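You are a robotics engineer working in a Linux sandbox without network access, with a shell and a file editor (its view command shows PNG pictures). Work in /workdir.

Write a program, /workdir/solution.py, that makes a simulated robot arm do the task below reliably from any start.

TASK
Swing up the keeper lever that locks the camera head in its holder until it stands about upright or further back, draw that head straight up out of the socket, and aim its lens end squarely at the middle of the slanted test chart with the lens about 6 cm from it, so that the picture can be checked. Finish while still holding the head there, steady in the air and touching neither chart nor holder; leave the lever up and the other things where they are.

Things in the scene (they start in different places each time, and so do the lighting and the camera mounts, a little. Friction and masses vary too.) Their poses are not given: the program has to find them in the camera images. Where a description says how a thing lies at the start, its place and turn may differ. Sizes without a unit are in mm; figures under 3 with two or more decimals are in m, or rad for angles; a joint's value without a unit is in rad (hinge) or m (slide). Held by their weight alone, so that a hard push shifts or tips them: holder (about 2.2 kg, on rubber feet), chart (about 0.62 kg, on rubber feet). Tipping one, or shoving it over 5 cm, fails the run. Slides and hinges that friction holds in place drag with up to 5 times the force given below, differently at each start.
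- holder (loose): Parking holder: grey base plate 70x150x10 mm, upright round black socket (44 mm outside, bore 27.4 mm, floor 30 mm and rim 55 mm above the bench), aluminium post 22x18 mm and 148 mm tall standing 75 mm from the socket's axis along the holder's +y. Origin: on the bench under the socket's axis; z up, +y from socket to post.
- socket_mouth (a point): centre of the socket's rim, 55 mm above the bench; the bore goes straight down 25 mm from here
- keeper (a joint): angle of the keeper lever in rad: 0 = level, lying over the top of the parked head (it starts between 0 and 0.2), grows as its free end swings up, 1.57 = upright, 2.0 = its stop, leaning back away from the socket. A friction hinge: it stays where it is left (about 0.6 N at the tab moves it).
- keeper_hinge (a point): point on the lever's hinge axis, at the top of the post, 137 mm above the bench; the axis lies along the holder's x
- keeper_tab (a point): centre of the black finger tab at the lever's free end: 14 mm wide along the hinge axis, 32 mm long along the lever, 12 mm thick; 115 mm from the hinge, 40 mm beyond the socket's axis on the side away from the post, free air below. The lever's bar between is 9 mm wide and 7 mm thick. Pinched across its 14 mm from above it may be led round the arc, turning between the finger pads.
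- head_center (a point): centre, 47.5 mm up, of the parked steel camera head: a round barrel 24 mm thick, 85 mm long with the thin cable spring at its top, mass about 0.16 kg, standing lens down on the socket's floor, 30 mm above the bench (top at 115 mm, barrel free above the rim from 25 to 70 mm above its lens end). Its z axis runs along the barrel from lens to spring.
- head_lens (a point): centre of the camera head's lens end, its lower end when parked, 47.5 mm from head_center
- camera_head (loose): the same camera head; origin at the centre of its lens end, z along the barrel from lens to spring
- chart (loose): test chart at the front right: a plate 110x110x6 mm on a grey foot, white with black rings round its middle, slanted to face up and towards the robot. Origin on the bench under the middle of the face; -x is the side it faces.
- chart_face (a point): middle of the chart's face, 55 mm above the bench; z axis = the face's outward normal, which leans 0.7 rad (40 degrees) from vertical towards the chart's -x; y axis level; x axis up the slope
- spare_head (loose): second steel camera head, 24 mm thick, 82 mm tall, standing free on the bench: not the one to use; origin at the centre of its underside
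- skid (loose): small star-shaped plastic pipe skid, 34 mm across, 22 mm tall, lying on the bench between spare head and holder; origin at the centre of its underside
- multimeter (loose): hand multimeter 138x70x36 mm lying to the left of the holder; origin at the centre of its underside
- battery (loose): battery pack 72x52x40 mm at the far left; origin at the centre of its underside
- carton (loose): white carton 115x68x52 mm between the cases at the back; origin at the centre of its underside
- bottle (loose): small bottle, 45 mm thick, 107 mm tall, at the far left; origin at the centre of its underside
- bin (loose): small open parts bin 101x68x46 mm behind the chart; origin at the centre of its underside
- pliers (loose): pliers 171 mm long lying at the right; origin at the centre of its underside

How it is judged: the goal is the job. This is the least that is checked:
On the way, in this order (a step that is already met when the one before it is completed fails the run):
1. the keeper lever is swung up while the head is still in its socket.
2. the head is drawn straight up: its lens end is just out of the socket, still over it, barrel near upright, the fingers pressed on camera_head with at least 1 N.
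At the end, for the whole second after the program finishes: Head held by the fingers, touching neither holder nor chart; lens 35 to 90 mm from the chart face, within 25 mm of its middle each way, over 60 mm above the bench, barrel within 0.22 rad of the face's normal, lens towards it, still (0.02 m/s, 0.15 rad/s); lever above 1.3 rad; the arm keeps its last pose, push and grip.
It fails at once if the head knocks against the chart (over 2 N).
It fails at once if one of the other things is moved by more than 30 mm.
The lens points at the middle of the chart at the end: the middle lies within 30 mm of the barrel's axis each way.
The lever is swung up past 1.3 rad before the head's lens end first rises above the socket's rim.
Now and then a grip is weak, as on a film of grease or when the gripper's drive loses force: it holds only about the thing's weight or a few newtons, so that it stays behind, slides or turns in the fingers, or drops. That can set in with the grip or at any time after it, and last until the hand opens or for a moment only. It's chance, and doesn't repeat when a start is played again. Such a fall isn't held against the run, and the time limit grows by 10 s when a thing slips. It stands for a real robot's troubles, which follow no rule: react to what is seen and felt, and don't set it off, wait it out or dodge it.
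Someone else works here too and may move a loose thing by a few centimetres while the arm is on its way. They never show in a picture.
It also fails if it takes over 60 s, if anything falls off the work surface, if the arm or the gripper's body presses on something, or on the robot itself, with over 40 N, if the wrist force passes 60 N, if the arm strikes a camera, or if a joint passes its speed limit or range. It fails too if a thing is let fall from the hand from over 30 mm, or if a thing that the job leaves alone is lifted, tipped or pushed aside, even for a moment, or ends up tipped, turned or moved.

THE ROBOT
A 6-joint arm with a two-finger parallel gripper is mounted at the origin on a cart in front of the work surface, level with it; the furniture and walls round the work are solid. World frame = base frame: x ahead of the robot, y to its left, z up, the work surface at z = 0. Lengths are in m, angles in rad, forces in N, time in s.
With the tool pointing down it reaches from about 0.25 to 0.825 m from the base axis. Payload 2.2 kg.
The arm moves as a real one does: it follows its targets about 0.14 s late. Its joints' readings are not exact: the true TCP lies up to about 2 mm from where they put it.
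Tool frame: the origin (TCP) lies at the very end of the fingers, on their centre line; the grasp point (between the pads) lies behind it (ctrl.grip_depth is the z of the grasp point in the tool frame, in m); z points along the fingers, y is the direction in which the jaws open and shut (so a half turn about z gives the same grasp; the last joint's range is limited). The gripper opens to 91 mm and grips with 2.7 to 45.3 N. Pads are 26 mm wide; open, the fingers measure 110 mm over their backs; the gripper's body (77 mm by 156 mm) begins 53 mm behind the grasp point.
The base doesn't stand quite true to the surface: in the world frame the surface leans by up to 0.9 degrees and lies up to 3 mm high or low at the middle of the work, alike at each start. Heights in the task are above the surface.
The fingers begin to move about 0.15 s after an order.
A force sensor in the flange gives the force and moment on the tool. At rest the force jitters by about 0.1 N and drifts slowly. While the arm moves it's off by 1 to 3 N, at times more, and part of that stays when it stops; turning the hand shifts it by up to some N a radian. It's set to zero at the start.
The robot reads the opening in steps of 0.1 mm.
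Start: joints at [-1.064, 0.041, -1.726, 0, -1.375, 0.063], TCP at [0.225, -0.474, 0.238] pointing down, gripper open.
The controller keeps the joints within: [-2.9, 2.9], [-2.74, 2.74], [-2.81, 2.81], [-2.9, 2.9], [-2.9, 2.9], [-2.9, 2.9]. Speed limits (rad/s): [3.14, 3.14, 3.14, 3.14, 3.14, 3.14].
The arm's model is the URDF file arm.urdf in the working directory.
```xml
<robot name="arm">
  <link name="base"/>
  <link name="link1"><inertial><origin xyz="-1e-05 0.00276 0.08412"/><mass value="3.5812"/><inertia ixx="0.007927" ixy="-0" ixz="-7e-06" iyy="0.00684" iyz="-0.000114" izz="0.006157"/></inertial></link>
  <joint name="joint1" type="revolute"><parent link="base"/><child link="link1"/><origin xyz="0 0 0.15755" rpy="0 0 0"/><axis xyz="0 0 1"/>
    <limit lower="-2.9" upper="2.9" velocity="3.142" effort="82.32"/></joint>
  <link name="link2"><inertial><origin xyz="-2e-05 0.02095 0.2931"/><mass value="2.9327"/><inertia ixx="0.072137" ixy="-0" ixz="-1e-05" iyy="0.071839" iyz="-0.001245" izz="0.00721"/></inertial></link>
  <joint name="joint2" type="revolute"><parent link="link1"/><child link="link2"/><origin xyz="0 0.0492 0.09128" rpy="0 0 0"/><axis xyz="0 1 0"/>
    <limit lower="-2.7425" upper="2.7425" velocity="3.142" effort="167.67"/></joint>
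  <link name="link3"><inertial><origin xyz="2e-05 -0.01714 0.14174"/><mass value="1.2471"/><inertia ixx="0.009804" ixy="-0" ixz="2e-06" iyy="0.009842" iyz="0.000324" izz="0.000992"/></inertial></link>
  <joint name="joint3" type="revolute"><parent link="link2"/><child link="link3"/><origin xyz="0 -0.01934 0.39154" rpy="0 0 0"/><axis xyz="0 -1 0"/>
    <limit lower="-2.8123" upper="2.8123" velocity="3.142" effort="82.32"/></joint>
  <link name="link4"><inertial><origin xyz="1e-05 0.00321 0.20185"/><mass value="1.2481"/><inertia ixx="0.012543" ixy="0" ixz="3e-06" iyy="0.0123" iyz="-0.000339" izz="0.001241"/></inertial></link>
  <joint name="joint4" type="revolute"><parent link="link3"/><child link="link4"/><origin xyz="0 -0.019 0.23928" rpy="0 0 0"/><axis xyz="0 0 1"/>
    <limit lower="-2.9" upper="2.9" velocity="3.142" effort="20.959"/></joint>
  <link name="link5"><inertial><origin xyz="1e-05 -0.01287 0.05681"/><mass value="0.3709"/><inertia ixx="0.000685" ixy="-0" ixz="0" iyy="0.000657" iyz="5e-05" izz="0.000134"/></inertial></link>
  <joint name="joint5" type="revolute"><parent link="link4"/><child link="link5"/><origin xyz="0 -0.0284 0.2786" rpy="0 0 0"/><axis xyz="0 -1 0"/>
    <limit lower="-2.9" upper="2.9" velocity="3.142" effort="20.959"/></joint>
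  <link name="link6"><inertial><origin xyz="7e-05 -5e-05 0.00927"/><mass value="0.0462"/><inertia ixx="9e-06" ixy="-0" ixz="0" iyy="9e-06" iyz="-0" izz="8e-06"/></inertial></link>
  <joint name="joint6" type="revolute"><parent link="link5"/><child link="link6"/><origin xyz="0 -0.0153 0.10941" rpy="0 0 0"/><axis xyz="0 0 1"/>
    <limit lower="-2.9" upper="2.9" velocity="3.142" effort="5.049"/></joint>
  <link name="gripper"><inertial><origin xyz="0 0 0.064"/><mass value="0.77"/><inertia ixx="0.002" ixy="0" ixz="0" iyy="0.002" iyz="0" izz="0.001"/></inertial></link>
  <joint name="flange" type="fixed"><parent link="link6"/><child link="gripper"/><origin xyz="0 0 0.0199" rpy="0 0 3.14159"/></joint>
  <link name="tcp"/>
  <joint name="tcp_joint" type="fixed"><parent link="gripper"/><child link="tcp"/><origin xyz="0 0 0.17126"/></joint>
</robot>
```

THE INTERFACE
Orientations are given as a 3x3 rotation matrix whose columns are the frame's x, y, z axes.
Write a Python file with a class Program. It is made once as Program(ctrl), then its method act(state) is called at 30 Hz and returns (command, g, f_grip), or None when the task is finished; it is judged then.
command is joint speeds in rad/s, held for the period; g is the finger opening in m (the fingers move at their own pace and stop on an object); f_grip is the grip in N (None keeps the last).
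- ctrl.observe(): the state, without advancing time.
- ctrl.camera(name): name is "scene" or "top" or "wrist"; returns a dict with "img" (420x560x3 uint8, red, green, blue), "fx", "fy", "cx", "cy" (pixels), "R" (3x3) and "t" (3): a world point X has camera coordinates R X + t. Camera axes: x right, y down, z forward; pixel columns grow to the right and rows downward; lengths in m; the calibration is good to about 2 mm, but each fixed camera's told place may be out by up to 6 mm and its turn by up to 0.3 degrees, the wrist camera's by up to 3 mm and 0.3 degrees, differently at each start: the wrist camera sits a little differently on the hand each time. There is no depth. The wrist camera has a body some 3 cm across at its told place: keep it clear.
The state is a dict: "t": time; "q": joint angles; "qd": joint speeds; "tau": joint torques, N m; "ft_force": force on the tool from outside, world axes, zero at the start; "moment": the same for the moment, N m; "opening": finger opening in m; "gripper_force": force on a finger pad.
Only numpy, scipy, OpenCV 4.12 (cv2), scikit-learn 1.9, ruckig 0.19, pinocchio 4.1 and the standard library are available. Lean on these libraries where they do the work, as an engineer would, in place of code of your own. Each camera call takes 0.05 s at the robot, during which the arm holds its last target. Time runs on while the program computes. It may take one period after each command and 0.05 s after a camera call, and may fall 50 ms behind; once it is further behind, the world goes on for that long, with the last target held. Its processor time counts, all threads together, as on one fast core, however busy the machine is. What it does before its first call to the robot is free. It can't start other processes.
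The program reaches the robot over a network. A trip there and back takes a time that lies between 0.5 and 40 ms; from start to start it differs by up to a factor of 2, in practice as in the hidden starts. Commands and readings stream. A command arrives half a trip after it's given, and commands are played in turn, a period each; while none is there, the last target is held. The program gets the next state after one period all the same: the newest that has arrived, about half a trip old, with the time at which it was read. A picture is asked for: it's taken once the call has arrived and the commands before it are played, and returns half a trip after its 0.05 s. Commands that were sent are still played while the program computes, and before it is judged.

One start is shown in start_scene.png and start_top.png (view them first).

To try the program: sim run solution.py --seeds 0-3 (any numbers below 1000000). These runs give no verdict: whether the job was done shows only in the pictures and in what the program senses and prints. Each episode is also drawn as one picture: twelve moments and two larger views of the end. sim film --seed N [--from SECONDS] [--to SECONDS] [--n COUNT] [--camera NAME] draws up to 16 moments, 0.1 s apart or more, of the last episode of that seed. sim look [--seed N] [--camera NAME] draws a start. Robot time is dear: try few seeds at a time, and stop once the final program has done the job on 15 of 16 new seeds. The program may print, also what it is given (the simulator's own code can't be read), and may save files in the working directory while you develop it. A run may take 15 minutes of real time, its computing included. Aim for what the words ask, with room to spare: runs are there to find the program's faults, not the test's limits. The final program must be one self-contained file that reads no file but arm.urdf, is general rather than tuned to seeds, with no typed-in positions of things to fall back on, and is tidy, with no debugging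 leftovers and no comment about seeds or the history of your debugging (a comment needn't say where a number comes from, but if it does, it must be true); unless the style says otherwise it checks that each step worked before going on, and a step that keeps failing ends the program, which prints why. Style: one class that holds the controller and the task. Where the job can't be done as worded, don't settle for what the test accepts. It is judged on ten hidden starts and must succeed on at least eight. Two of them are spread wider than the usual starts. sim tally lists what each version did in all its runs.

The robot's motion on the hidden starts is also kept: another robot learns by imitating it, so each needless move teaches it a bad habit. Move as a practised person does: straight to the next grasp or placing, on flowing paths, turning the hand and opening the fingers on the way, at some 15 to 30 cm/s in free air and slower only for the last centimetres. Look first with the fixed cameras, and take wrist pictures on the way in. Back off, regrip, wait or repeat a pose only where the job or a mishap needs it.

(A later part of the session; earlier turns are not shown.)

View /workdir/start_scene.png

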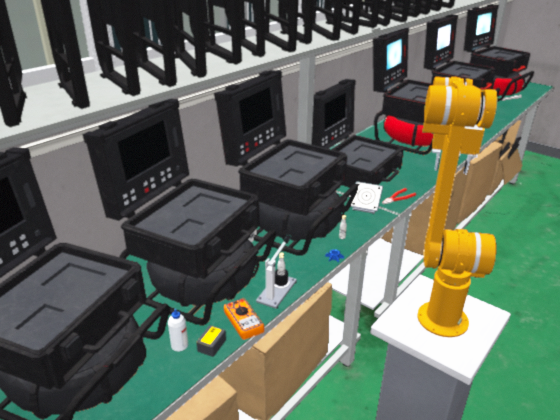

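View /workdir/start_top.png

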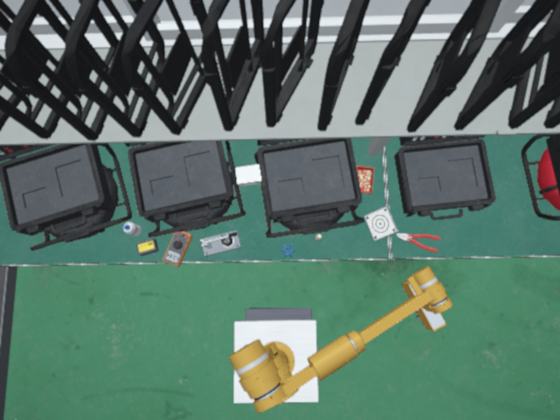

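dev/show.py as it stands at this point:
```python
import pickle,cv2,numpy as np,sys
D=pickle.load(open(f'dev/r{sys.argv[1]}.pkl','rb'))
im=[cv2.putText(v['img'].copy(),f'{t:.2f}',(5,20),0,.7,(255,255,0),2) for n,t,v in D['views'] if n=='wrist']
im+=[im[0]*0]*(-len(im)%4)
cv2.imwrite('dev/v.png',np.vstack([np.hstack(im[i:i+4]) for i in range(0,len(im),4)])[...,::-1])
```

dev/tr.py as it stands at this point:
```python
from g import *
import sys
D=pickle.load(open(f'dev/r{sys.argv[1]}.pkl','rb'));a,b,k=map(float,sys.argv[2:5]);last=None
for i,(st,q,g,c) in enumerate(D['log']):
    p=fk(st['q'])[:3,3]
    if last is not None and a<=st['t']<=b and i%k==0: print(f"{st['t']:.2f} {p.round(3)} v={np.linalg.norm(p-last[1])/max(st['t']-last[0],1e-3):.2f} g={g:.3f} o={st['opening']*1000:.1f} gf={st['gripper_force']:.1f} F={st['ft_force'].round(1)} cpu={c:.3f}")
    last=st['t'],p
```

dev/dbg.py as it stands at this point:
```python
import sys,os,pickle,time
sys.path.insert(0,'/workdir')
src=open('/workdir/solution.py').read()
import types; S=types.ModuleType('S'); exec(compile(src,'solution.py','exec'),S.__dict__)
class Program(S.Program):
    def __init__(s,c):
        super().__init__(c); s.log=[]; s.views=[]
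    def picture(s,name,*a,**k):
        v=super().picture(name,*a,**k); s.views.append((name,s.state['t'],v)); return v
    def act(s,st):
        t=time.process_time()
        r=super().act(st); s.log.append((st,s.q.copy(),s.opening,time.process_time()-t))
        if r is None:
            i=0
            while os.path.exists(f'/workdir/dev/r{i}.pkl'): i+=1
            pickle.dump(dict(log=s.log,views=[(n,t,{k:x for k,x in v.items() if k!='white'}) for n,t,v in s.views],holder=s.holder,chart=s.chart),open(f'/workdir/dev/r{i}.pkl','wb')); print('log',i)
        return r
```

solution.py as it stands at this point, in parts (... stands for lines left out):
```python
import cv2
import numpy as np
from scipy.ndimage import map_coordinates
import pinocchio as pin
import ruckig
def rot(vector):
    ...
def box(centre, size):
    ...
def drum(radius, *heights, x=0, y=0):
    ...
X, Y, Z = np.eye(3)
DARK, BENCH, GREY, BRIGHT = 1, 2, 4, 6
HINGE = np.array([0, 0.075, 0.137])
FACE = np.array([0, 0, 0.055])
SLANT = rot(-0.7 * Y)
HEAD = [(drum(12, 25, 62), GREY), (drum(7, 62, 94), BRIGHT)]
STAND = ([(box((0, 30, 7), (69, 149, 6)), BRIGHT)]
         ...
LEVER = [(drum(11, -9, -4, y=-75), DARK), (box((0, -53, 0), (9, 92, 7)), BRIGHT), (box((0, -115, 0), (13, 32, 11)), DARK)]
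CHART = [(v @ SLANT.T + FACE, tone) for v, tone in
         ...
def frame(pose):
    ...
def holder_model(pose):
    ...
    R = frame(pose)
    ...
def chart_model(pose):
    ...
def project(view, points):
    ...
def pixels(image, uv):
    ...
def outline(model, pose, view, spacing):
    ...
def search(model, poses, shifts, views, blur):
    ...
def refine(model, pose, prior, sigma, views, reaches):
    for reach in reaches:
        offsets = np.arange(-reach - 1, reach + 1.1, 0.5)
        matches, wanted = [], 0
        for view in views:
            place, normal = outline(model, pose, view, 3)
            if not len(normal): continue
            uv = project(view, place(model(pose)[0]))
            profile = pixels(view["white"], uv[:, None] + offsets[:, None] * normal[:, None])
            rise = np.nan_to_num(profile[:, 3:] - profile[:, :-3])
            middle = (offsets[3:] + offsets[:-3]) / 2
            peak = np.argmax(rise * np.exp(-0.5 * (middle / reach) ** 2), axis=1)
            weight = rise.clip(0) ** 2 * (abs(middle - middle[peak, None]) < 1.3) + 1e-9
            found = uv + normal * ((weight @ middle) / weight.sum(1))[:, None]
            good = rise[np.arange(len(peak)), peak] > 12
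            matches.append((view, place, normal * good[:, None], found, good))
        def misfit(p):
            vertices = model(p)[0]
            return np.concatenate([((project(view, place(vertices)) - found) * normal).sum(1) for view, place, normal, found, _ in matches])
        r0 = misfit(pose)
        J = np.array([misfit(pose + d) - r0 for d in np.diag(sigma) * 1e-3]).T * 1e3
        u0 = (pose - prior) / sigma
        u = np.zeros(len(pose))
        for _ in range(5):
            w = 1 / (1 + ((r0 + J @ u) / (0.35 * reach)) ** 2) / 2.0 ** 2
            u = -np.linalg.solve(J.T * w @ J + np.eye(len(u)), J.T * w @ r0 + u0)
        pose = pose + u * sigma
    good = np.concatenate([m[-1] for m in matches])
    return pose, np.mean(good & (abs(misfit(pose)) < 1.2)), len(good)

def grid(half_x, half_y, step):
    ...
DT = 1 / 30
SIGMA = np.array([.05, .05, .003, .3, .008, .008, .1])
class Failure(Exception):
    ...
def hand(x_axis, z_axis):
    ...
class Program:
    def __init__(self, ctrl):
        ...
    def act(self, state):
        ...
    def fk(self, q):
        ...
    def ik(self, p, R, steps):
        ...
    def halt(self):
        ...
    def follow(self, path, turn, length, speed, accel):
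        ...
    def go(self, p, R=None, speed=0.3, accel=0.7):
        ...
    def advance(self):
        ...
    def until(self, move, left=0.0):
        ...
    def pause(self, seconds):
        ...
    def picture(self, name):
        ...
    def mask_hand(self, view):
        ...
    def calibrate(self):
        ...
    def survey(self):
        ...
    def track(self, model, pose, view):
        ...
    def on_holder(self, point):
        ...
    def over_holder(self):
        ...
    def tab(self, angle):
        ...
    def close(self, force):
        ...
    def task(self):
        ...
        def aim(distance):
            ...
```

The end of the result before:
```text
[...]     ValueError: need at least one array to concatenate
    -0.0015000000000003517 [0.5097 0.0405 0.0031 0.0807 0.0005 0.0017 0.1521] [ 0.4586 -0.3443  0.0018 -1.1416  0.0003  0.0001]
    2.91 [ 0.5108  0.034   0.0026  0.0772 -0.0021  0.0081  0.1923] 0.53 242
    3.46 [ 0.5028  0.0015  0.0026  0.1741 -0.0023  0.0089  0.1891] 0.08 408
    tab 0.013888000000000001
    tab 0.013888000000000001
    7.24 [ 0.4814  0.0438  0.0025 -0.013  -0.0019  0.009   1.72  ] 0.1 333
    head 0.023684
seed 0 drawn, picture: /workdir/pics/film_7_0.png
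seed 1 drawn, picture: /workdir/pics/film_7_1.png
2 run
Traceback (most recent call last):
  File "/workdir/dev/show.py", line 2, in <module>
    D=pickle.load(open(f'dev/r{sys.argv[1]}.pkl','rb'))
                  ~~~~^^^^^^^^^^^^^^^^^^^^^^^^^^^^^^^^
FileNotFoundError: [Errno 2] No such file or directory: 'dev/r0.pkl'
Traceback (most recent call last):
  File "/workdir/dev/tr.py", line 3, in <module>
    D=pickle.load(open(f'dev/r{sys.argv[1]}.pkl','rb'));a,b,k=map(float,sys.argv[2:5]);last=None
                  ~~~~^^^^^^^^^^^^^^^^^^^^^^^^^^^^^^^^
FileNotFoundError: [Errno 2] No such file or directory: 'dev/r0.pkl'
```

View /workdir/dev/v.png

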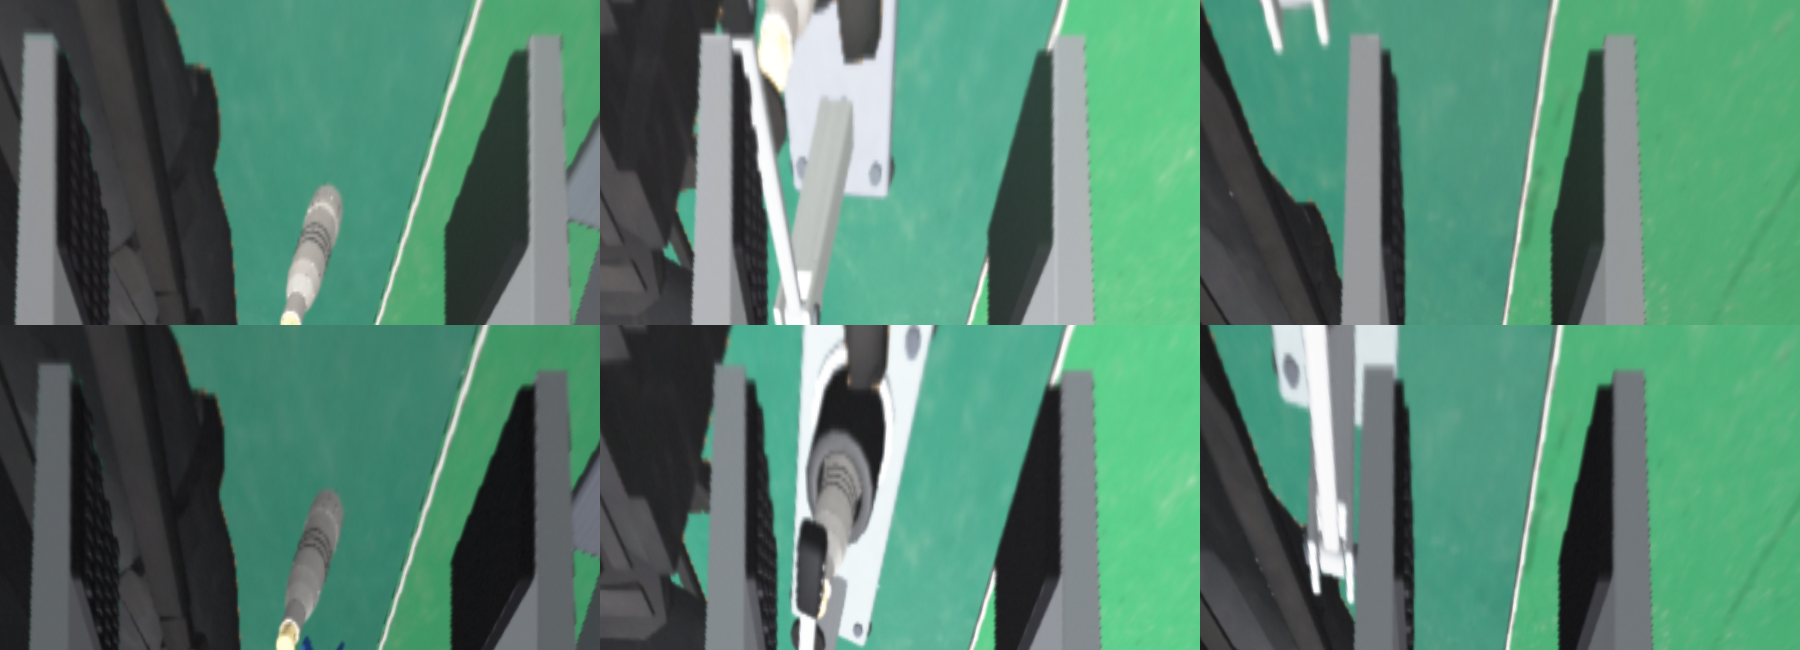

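```bash
cd /workdir; python3 - <<'E'
s=open('solution.py').read()
s=s.replace("        def misfit(p):","        if not matches:\n            return pose, 0, 0\n        def misfit(p):")
open('solution.py','w').write(s)
s=open('dev/dbg.py').read()
s=s.replace("        r=super().act(st); s.log","        try: r=super().act(st)\n        except Exception:\n            import traceback; print(traceback.format_exc()); r=None\n        s.log")
open('dev/dbg.py','w').write(s)
E
sim run dev/dbg.py --seeds 0-1; python3 dev/show.py 1; cp dev/v.png dev/v1.png; python3 dev/show.py 0; python3 dev/tr.py 0 0 20 3
```

View /workdir/dev/v.png

View /workdir/dev/v1.png

```text
seed 0: ran (13.59 s, 0.47 s of it while the program computed)
  peaks (forces smoothed over 0.04 s; joint_speed as a share of its limit): {'wrist_N': 11.6, 'joint_speed': 0.37}
  printed:
    0.0012999999999996313 [ 0.4493  0.0624 -0.0043 -0.2796 -0.0003  0.0007  0.0901] [ 0.5033 -0.3546 -0.0017 -1.0242  0.0001 -0.    ]
    2.88 [ 0.4524  0.0775 -0.0026 -0.2912 -0.0005  0.002   0.1102] 0.88 254
    3.56 [ 0.4515  0.076  -0.0007 -0.2937 -0.0016  0.0023  0.1072] 0.86 338
    tab 0.013888000000000001
    tab 0.013888000000000001
    7.38 [ 0.4503  0.0737  0.0015 -0.3022  0.003   0.002   1.72  ] 0.84 346
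    head 0.023684
    10.0 [ 0.4433 -0.4146 -0.0017 -1.3242  0.0001 -0.    ] 0 0
    10.58 [ 0.5147 -0.3542 -0.0037 -1.0033 -0.0016 -0.0006] 0.71 398
    10.93 [ 0.5163 -0.3523 -0.0043 -1.0089 -0.0002 -0.0027] 0.79 484
    12.29 [ 0.5158 -0.3495 -0.0029 -1.001   0.0026 -0.0037] 0.74 522
    end 0.023684 [-0.3  -0.09 -2.3  -0.92 -0.55  2.56]
    log 1
seed 1: ran (13.39 s, 0.43 s of it while the program computed)
  peaks (forces smoothed over 0.04 s; joint_speed as a share of its limit): {'wrist_N': 7.31, 'joint_speed': 0.28}
  printed:
    -0.0015000000000003517 [0.5097 0.0405 0.0031 0.0807 0.0005 0.0017 0.1521] [ 0.4586 -0.3443  0.0018 -1.1416  0.0003  0.0001]
    2.88 [ 0.5108  0.034   0.0025  0.0769 -0.0019  0.0083  0.1975] 0.53 243
    3.42 [ 0.5027  0.0013  0.0024  0.1736 -0.0015  0.0062  0.2022] 0.09 407
    tab 0.013888000000000001
    tab 0.013888000000000001
    7.21 [ 0.4813  0.0439  0.0017 -0.0972 -0.0021  0.0085  1.72  ] 0.1 323
    head 0.023684
    9.67 [ 0.3986 -0.4043  0.0018 -1.4416  0.0003  0.0001] 0 0
    10.28 [ 0.4614 -0.3552 -0.0028 -1.1498 -0.0018  0.0003] 0.85 158
    10.64 [ 0.4649 -0.3556 -0.0063 -1.1529 -0.0022  0.0005] 1.0 489
    12.09 [ 0.4659 -0.3534 -0.005  -1.1524 -0.0011  0.001 ] 0.79 531
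    end 0.023684 [-0.28 -0.15 -2.36 -0.94 -0.66  2.58]
    log 0
seed 0 drawn, picture: /workdir/pics/film_9_0.png
seed 1 drawn, picture: /workdir/pics/film_9_1.png
2 run
0.69 [ 0.225 -0.474  0.238] v=0.00 g=0.050 o=91.3 gf=0.0 F=[-0. -0.  0.] cpu=0.000
0.79 [ 0.225 -0.474  0.238] v=0.01 g=0.050 o=88.9 gf=0.0 F=[-0.4  0.1 -0.3] cpu=0.000
0.89 [ 0.228 -0.472  0.24 ] v=0.05 g=0.050 o=79.2 gf=0.0 F=[-0.4 -0.8  0. ] cpu=0.000
0.99 [ 0.233 -0.463  0.24 ] v=0.13 g=0.050 o=68.3 gf=0.0 F=[-0.4 -1.   0.1] cpu=0.000
1.09 [ 0.241 -0.449  0.24 ] v=0.19 g=0.050 o=57.3 gf=0.0 F=[-1.6 -0.3  0.1] cpu=0.000
1.19 [ 0.254 -0.429  0.24 ] v=0.25 g=0.050 o=51.0 gf=0.0 F=[-1.1 -0.7 -0.7] cpu=0.000
1.29 [ 0.268 -0.405  0.24 ] v=0.29 g=0.050 o=50.1 gf=0.0 F=[-0.7 -0.7  1.3] cpu=0.000
1.39 [ 0.284 -0.381  0.24 ] v=0.30 g=0.050 o=50.0 gf=0.0 F=[ 0.4  0.  -0.3] cpu=0.000
1.49 [ 0.3   -0.355  0.24 ] v=0.30 g=0.050 o=50.0 gf=0.0 F=[-0.8 -0.1  0.3] cpu=0.000
1.59 [ 0.316 -0.329  0.24 ] v=0.30 g=0.050 o=50.0 gf=0.0 F=[-1.7  1.  -0.9] cpu=0.001
1.69 [ 0.331 -0.304  0.24 ] v=0.30 g=0.050 o=50.0 gf=0.0 F=[-1.3 -1.  -0.2] cpu=0.000
1.79 [ 0.347 -0.278  0.24 ] v=0.30 g=0.050 o=50.0 gf=0.0 F=[-2.3  0.3  0.6] cpu=0.000
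1.89 [ 0.363 -0.252  0.24 ] v=0.30 g=0.050 o=50.0 gf=0.0 F=[-1.5 -0.8  1.2] cpu=0.000
1.99 [ 0.378 -0.226  0.24 ] v=0.30 g=0.050 o=50.0 gf=0.0 F=[-1.5 -0.6 -0.1] cpu=0.000
2.09 [ 0.393 -0.2    0.24 ] v=0.30 g=0.050 o=50.0 gf=0.0 F=[-0.6 -0.8 -0.2] cpu=0.000
2.19 [ 0.405 -0.173  0.238] v=0.29 g=0.050 o=50.0 gf=0.0 F=[-0.3  0.7 -0.9] cpu=0.000
2.29 [ 0.42  -0.147  0.237] v=0.29 g=0.050 o=50.0 gf=0.0 F=[-0.2 -0.4  0.8] cpu=0.000
2.39 [ 0.434 -0.122  0.237] v=0.29 g=0.050 o=50.0 gf=0.0 F=[-0.9 -0.6  1. ] cpu=0.000
2.49 [ 0.449 -0.096  0.237] v=0.29 g=0.050 o=50.0 gf=0.0 F=[-1.2 -0.3 -0.1] cpu=0.000
2.59 [ 0.465 -0.071  0.238] v=0.29 g=0.050 o=50.0 gf=0.0 F=[-1.6  0.1 -0. ] cpu=0.000
2.69 [ 0.479 -0.047  0.238] v=0.27 g=0.050 o=50.0 gf=0.0 F=[-1.7 -1.3  0.7] cpu=0.000
2.79 [ 0.491 -0.027  0.237] v=0.22 g=0.050 o=50.0 gf=0.0 F=[-1.9 -0.7  1.2] cpu=0.045
2.94 [ 0.503 -0.009  0.235] v=0.10 g=0.050 o=50.0 gf=0.0 F=[-2.7 -1.2  0.7] cpu=0.001
3.04 [ 0.508 -0.003  0.231] v=0.09 g=0.050 o=50.0 gf=0.0 F=[-2.1 -1.2  0.2] cpu=0.000
3.14 [ 0.513 -0.001  0.224] v=0.08 g=0.050 o=50.0 gf=0.0 F=[-2.1 -0.6  0.4] cpu=0.000
3.24 [ 0.517 -0.001  0.217] v=0.08 g=0.050 o=50.0 gf=0.0 F=[-1.8 -0.4  0.3] cpu=0.000
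3.34 [ 0.518 -0.001  0.207] v=0.12 g=0.050 o=50.0 gf=0.0 F=[-2.4 -0.7  0.1] cpu=0.060
3.49 [ 0.516 -0.002  0.189] v=0.09 g=0.050 o=50.0 gf=0.0 F=[-1.9 -1.2 -0.4] cpu=0.000
3.59 [ 0.516 -0.002  0.179] v=0.11 g=0.050 o=50.0 gf=0.0 F=[-1.9 -0.8 -0.4] cpu=0.000
3.69 [ 0.516 -0.003  0.168] v=0.12 g=0.050 o=50.0 gf=0.0 F=[-2.4 -1.2 -0.4] cpu=0.000
3.79 [ 0.515 -0.003  0.157] v=0.09 g=0.050 o=50.0 gf=0.0 F=[-1.4 -0.6  0.1] cpu=0.000
3.89 [ 0.515 -0.003  0.151] v=0.05 g=0.000 o=50.0 gf=0.0 F=[-2.1 -1.   0.2] cpu=0.000
3.99 [ 0.515 -0.003  0.148] v=0.01 g=0.000 o=49.6 gf=0.0 F=[-2.3 -0.8  0.2] cpu=0.000
4.09 [ 0.516 -0.003  0.148] v=0.00 g=0.000 o=41.4 gf=0.0 F=[-2.1 -0.5  0.2] cpu=0.000
4.19 [ 0.516 -0.003  0.148] v=0.00 g=0.000 o=30.8 gf=0.0 F=[-2.2 -0.7  0.3] cpu=0.000
4.29 [ 0.516 -0.004  0.148] v=0.00 g=0.000 o=19.7 gf=0.0 F=[-2.1 -0.6  0.1] cpu=0.000
4.39 [ 0.515 -0.004  0.148] v=0.01 g=0.000 o=13.9 gf=12.0 F=[-6.2 -2.6  1.9] cpu=0.000
4.49 [ 0.515 -0.004  0.147] v=0.00 g=0.000 o=13.9 gf=12.0 F=[-6.  -1.3  1.6] cpu=0.000
4.59 [ 0.515 -0.004  0.147] v=0.00 g=0.000 o=13.9 gf=12.0 F=[-5.9 -1.4  1.4] cpu=0.000
4.69 [ 0.514 -0.004  0.148] v=0.01 g=0.000 o=13.9 gf=12.0 F=[ 0.1 -1.2 -0.4] cpu=0.000
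4.79 [ 0.513 -0.003  0.153] v=0.10 g=0.000 o=14.0 gf=12.0 F=[ 2.3 -2.9 -2.8] cpu=0.000
4.89 [0.514 0.003 0.168] v=0.18 g=0.000 o=13.9 gf=12.0 F=[ 2.8 -3.  -2.9] cpu=0.000
4.99 [0.513 0.012 0.186] v=0.20 g=0.000 o=13.9 gf=12.0 F=[-0.9 -4.2 -0.6] cpu=0.000
5.09 [0.513 0.024 0.202] v=0.20 g=0.000 o=13.9 gf=12.0 F=[-1.8 -4.3  0. ] cpu=0.000
5.19 [0.512 0.039 0.216] v=0.21 g=0.000 o=13.9 gf=12.0 F=[-2.8 -5.   1.5] cpu=0.000
5.29 [0.511 0.056 0.227] v=0.20 g=0.000 o=13.9 gf=12.0 F=[-4.3 -5.5  1.5] cpu=0.000
5.39 [0.509 0.075 0.234] v=0.20 g=0.000 o=13.9 gf=12.0 F=[-4.9 -4.8  1.8] cpu=0.000
5.49 [0.508 0.093 0.239] v=0.18 g=0.000 o=13.9 gf=12.0 F=[-3.5 -2.8 -1.2] cpu=0.000
5.59 [0.506 0.109 0.241] v=0.14 g=0.000 o=13.9 gf=12.0 F=[-3.2 -1.9 -2.3] cpu=0.000
5.69 [0.506 0.119 0.241] v=0.08 g=0.000 o=13.9 gf=12.0 F=[-5.  -2.8  0.8] cpu=0.000
5.79 [0.506 0.124 0.241] v=0.04 g=0.050 o=13.9 gf=12.0 F=[-5.7 -2.6  3.7] cpu=0.000
5.89 [0.506 0.126 0.241] v=0.01 g=0.050 o=13.9 gf=12.0 F=[-6.3 -2.4  6. ] cpu=0.000
5.99 [0.506 0.126 0.24 ] v=0.01 g=0.050 o=19.2 gf=0.0 F=[-2.7 -1.3  0. ] cpu=0.000
6.09 [0.506 0.126 0.24 ] v=0.00 g=0.050 o=29.5 gf=0.0 F=[-1.9 -1.   0.1] cpu=0.000
6.19 [0.506 0.126 0.24 ] v=0.01 g=0.050 o=40.5 gf=0.0 F=[-2. -1.  0.] cpu=0.000
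6.29 [0.507 0.124 0.24 ] v=0.05 g=0.050 o=48.6 gf=0.0 F=[-2.  -0.1 -0.1] cpu=0.000
6.39 [0.509 0.115 0.24 ] v=0.12 g=0.050 o=49.8 gf=0.0 F=[-2.2  0.8  0.3] cpu=0.001
6.49 [0.51  0.098 0.24 ] v=0.18 g=0.050 o=50.0 gf=0.0 F=[-1.7 -0.7 -0.6] cpu=0.000
6.59 [0.511 0.079 0.24 ] v=0.20 g=0.050 o=50.0 gf=0.0 F=[-2.3 -0.6 -0.1] cpu=0.000
6.69 [0.512 0.06  0.238] v=0.18 g=0.050 o=50.0 gf=0.0 F=[-2.7 -1.7  1.3] cpu=0.000
6.79 [0.513 0.046 0.233] v=0.14 g=0.050 o=50.0 gf=0.0 F=[-2.2 -1.  -0.4] cpu=0.000
6.89 [0.513 0.038 0.224] v=0.12 g=0.050 o=50.0 gf=0.0 F=[-1.9 -1.7  0.6] cpu=0.000
6.99 [0.513 0.035 0.209] v=0.17 g=0.050 o=50.0 gf=0.0 F=[-2.  -1.1  0.5] cpu=0.001
7.09 [0.513 0.035 0.19 ] v=0.19 g=0.050 o=50.0 gf=0.0 F=[-2.1 -0.5  0.5] cpu=0.000
7.24 [0.512 0.035 0.163] v=0.15 g=0.050 o=50.0 gf=0.0 F=[-2.4 -1.4 -0.6] cpu=0.000
7.34 [0.513 0.035 0.148] v=0.16 g=0.050 o=50.0 gf=0.0 F=[-2.6 -1.1  0.9] cpu=0.000
7.44 [0.513 0.035 0.13 ] v=0.19 g=0.050 o=50.0 gf=0.0 F=[-2.1 -0.4  1.3] cpu=0.001
7.54 [0.513 0.035 0.111] v=0.18 g=0.050 o=50.0 gf=0.0 F=[-2.7 -1.   0.5] cpu=0.000
7.64 [0.512 0.035 0.095] v=0.15 g=0.050 o=50.0 gf=0.0 F=[-2.6 -1.1  0.4] cpu=0.000
7.74 [0.512 0.035 0.083] v=0.10 g=0.050 o=50.0 gf=0.0 F=[-2.1 -1.5  1.2] cpu=0.000
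7.84 [0.512 0.035 0.077] v=0.05 g=0.000 o=50.0 gf=0.0 F=[-2.3 -0.2  0.3] cpu=0.000
7.94 [0.512 0.035 0.074] v=0.01 g=0.000 o=49.6 gf=0.0 F=[-1.7 -1.1  0.6] cpu=0.000
8.04 [0.512 0.035 0.074] v=0.00 g=0.000 o=41.4 gf=0.0 F=[-1.9 -1.2  0.6] cpu=0.000
8.14 [0.512 0.035 0.074] v=0.00 g=0.000 o=30.8 gf=0.0 F=[-1.7 -0.8  0.7] cpu=0.000
8.24 [0.512 0.034 0.074] v=0.00 g=0.000 o=23.7 gf=35.0 F=[-6.3 -0.8  6.1] cpu=0.008
8.40 [0.512 0.034 0.074] v=0.00 g=0.000 o=23.7 gf=35.0 F=[-6.1 -0.8  6.4] cpu=0.000
8.50 [0.512 0.034 0.074] v=0.00 g=0.000 o=23.7 gf=35.0 F=[-5.9 -0.7  6.4] cpu=0.000
8.60 [0.512 0.034 0.074] v=0.01 g=0.000 o=23.7 gf=35.0 F=[-1.4 -0.1  0.1] cpu=0.000
8.70 [0.51  0.034 0.077] v=0.06 g=0.000 o=23.7 gf=35.0 F=[ 4.1 -0.  -5. ] cpu=0.000
8.80 [0.51  0.034 0.089] v=0.14 g=0.000 o=23.7 gf=35.0 F=[ 3.4 -0.2 -3.9] cpu=0.000
8.95 [0.509 0.034 0.109] v=0.11 g=0.000 o=23.7 gf=35.0 F=[-2.5 -0.9 -2.6] cpu=0.000
9.05 [0.509 0.034 0.121] v=0.14 g=0.000 o=23.7 gf=35.0 F=[-1.2 -1.  -2.9] cpu=0.001
9.15 [0.511 0.034 0.137] v=0.16 g=0.000 o=23.7 gf=35.0 F=[-1.7 -0.6 -1.6] cpu=0.001
9.25 [0.512 0.033 0.152] v=0.15 g=0.000 o=23.7 gf=35.0 F=[-1.2 -0.3 -1.4] cpu=0.000
9.35 [0.511 0.03  0.165] v=0.13 g=0.000 o=23.7 gf=35.0 F=[-2.7 -1.  -2.2] cpu=0.000
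9.45 [0.512 0.022 0.177] v=0.15 g=0.000 o=23.7 gf=35.0 F=[-1.6  0.7 -0.9] cpu=0.000
9.55 [0.507 0.008 0.181] v=0.16 g=0.000 o=23.7 gf=35.0 F=[-1.6  0.7 -0.7] cpu=0.000
9.70 [ 0.498 -0.016  0.181] v=0.15 g=0.000 o=23.7 gf=35.0 F=[-2.7 -0.4 -0.5] cpu=0.000
9.80 [ 0.493 -0.033  0.181] v=0.21 g=0.000 o=23.7 gf=35.0 F=[-2.6 -0.2  1.1] cpu=0.000
9.90 [ 0.485 -0.056  0.18 ] v=0.26 g=0.000 o=23.7 gf=35.0 F=[-3.8 -0.1 -0.8] cpu=0.000
10.00 [ 0.477 -0.082  0.18 ] v=0.27 g=0.000 o=23.7 gf=35.0 F=[-3.3  1.2 -0.6] cpu=0.000
10.10 [ 0.469 -0.107  0.18 ] v=0.27 g=0.000 o=23.7 gf=35.0 F=[-3.2  0.9 -0.3] cpu=0.000
10.20 [ 0.46  -0.133  0.179] v=0.27 g=0.000 o=23.7 gf=35.0 F=[-5.3  1.6  1.3] cpu=0.044
10.35 [ 0.45  -0.165  0.178] v=0.18 g=0.000 o=23.7 gf=35.0 F=[-5.4  1.6  0.3] cpu=0.000
10.45 [ 0.444 -0.186  0.178] v=0.24 g=0.000 o=23.7 gf=35.0 F=[-6.2  2.1  1.7] cpu=0.000
10.55 [ 0.436 -0.208  0.178] v=0.23 g=0.000 o=23.7 gf=35.0 F=[-6.8  1.  -0.7] cpu=0.095
10.71 [ 0.428 -0.231  0.177] v=0.11 g=0.000 o=23.7 gf=35.0 F=[-7.2  2.6  0.7] cpu=0.001
10.81 [ 0.425 -0.242  0.177] v=0.12 g=0.000 o=23.7 gf=35.0 F=[-8.   3.6 -0.3] cpu=0.000
10.91 [ 0.423 -0.252  0.177] v=0.09 g=0.000 o=23.7 gf=35.0 F=[-7.6  3.6  0.1] cpu=0.001
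11.01 [ 0.423 -0.259  0.175] v=0.08 g=0.000 o=23.7 gf=35.0 F=[-8.1  3.   0.5] cpu=0.000
11.11 [ 0.425 -0.265  0.168] v=0.11 g=0.000 o=23.7 gf=35.0 F=[-8.1  3.1  0.8] cpu=0.000
11.21 [ 0.426 -0.271  0.158] v=0.12 g=0.000 o=23.7 gf=35.0 F=[-7.8  3.1  0.7] cpu=0.000
11.31 [ 0.427 -0.277  0.147] v=0.12 g=0.000 o=23.7 gf=35.0 F=[-7.9  4.2  0.7] cpu=0.000
11.41 [ 0.428 -0.282  0.137] v=0.11 g=0.000 o=23.7 gf=35.0 F=[-7.6  3.4 -1.2] cpu=0.001
11.51 [ 0.433 -0.288  0.132] v=0.09 g=0.000 o=23.7 gf=35.0 F=[-7.4  2.7 -0.6] cpu=0.000
11.61 [ 0.436 -0.293  0.128] v=0.06 g=0.000 o=23.7 gf=35.0 F=[-8.3  3.1 -0.2] cpu=0.000
11.71 [ 0.438 -0.296  0.126] v=0.03 g=0.000 o=23.7 gf=35.0 F=[-7.8  2.8 -0.3] cpu=0.000
11.81 [ 0.439 -0.296  0.126] v=0.01 g=0.000 o=23.7 gf=35.0 F=[-8.   3.3 -0.2] cpu=0.000
11.91 [ 0.439 -0.297  0.126] v=0.00 g=0.000 o=23.7 gf=35.0 F=[-7.9  3.3  0.1] cpu=0.000
12.01 [ 0.439 -0.297  0.126] v=0.00 g=0.000 o=23.7 gf=35.0 F=[-7.7  2.9  0. ] cpu=0.104
```

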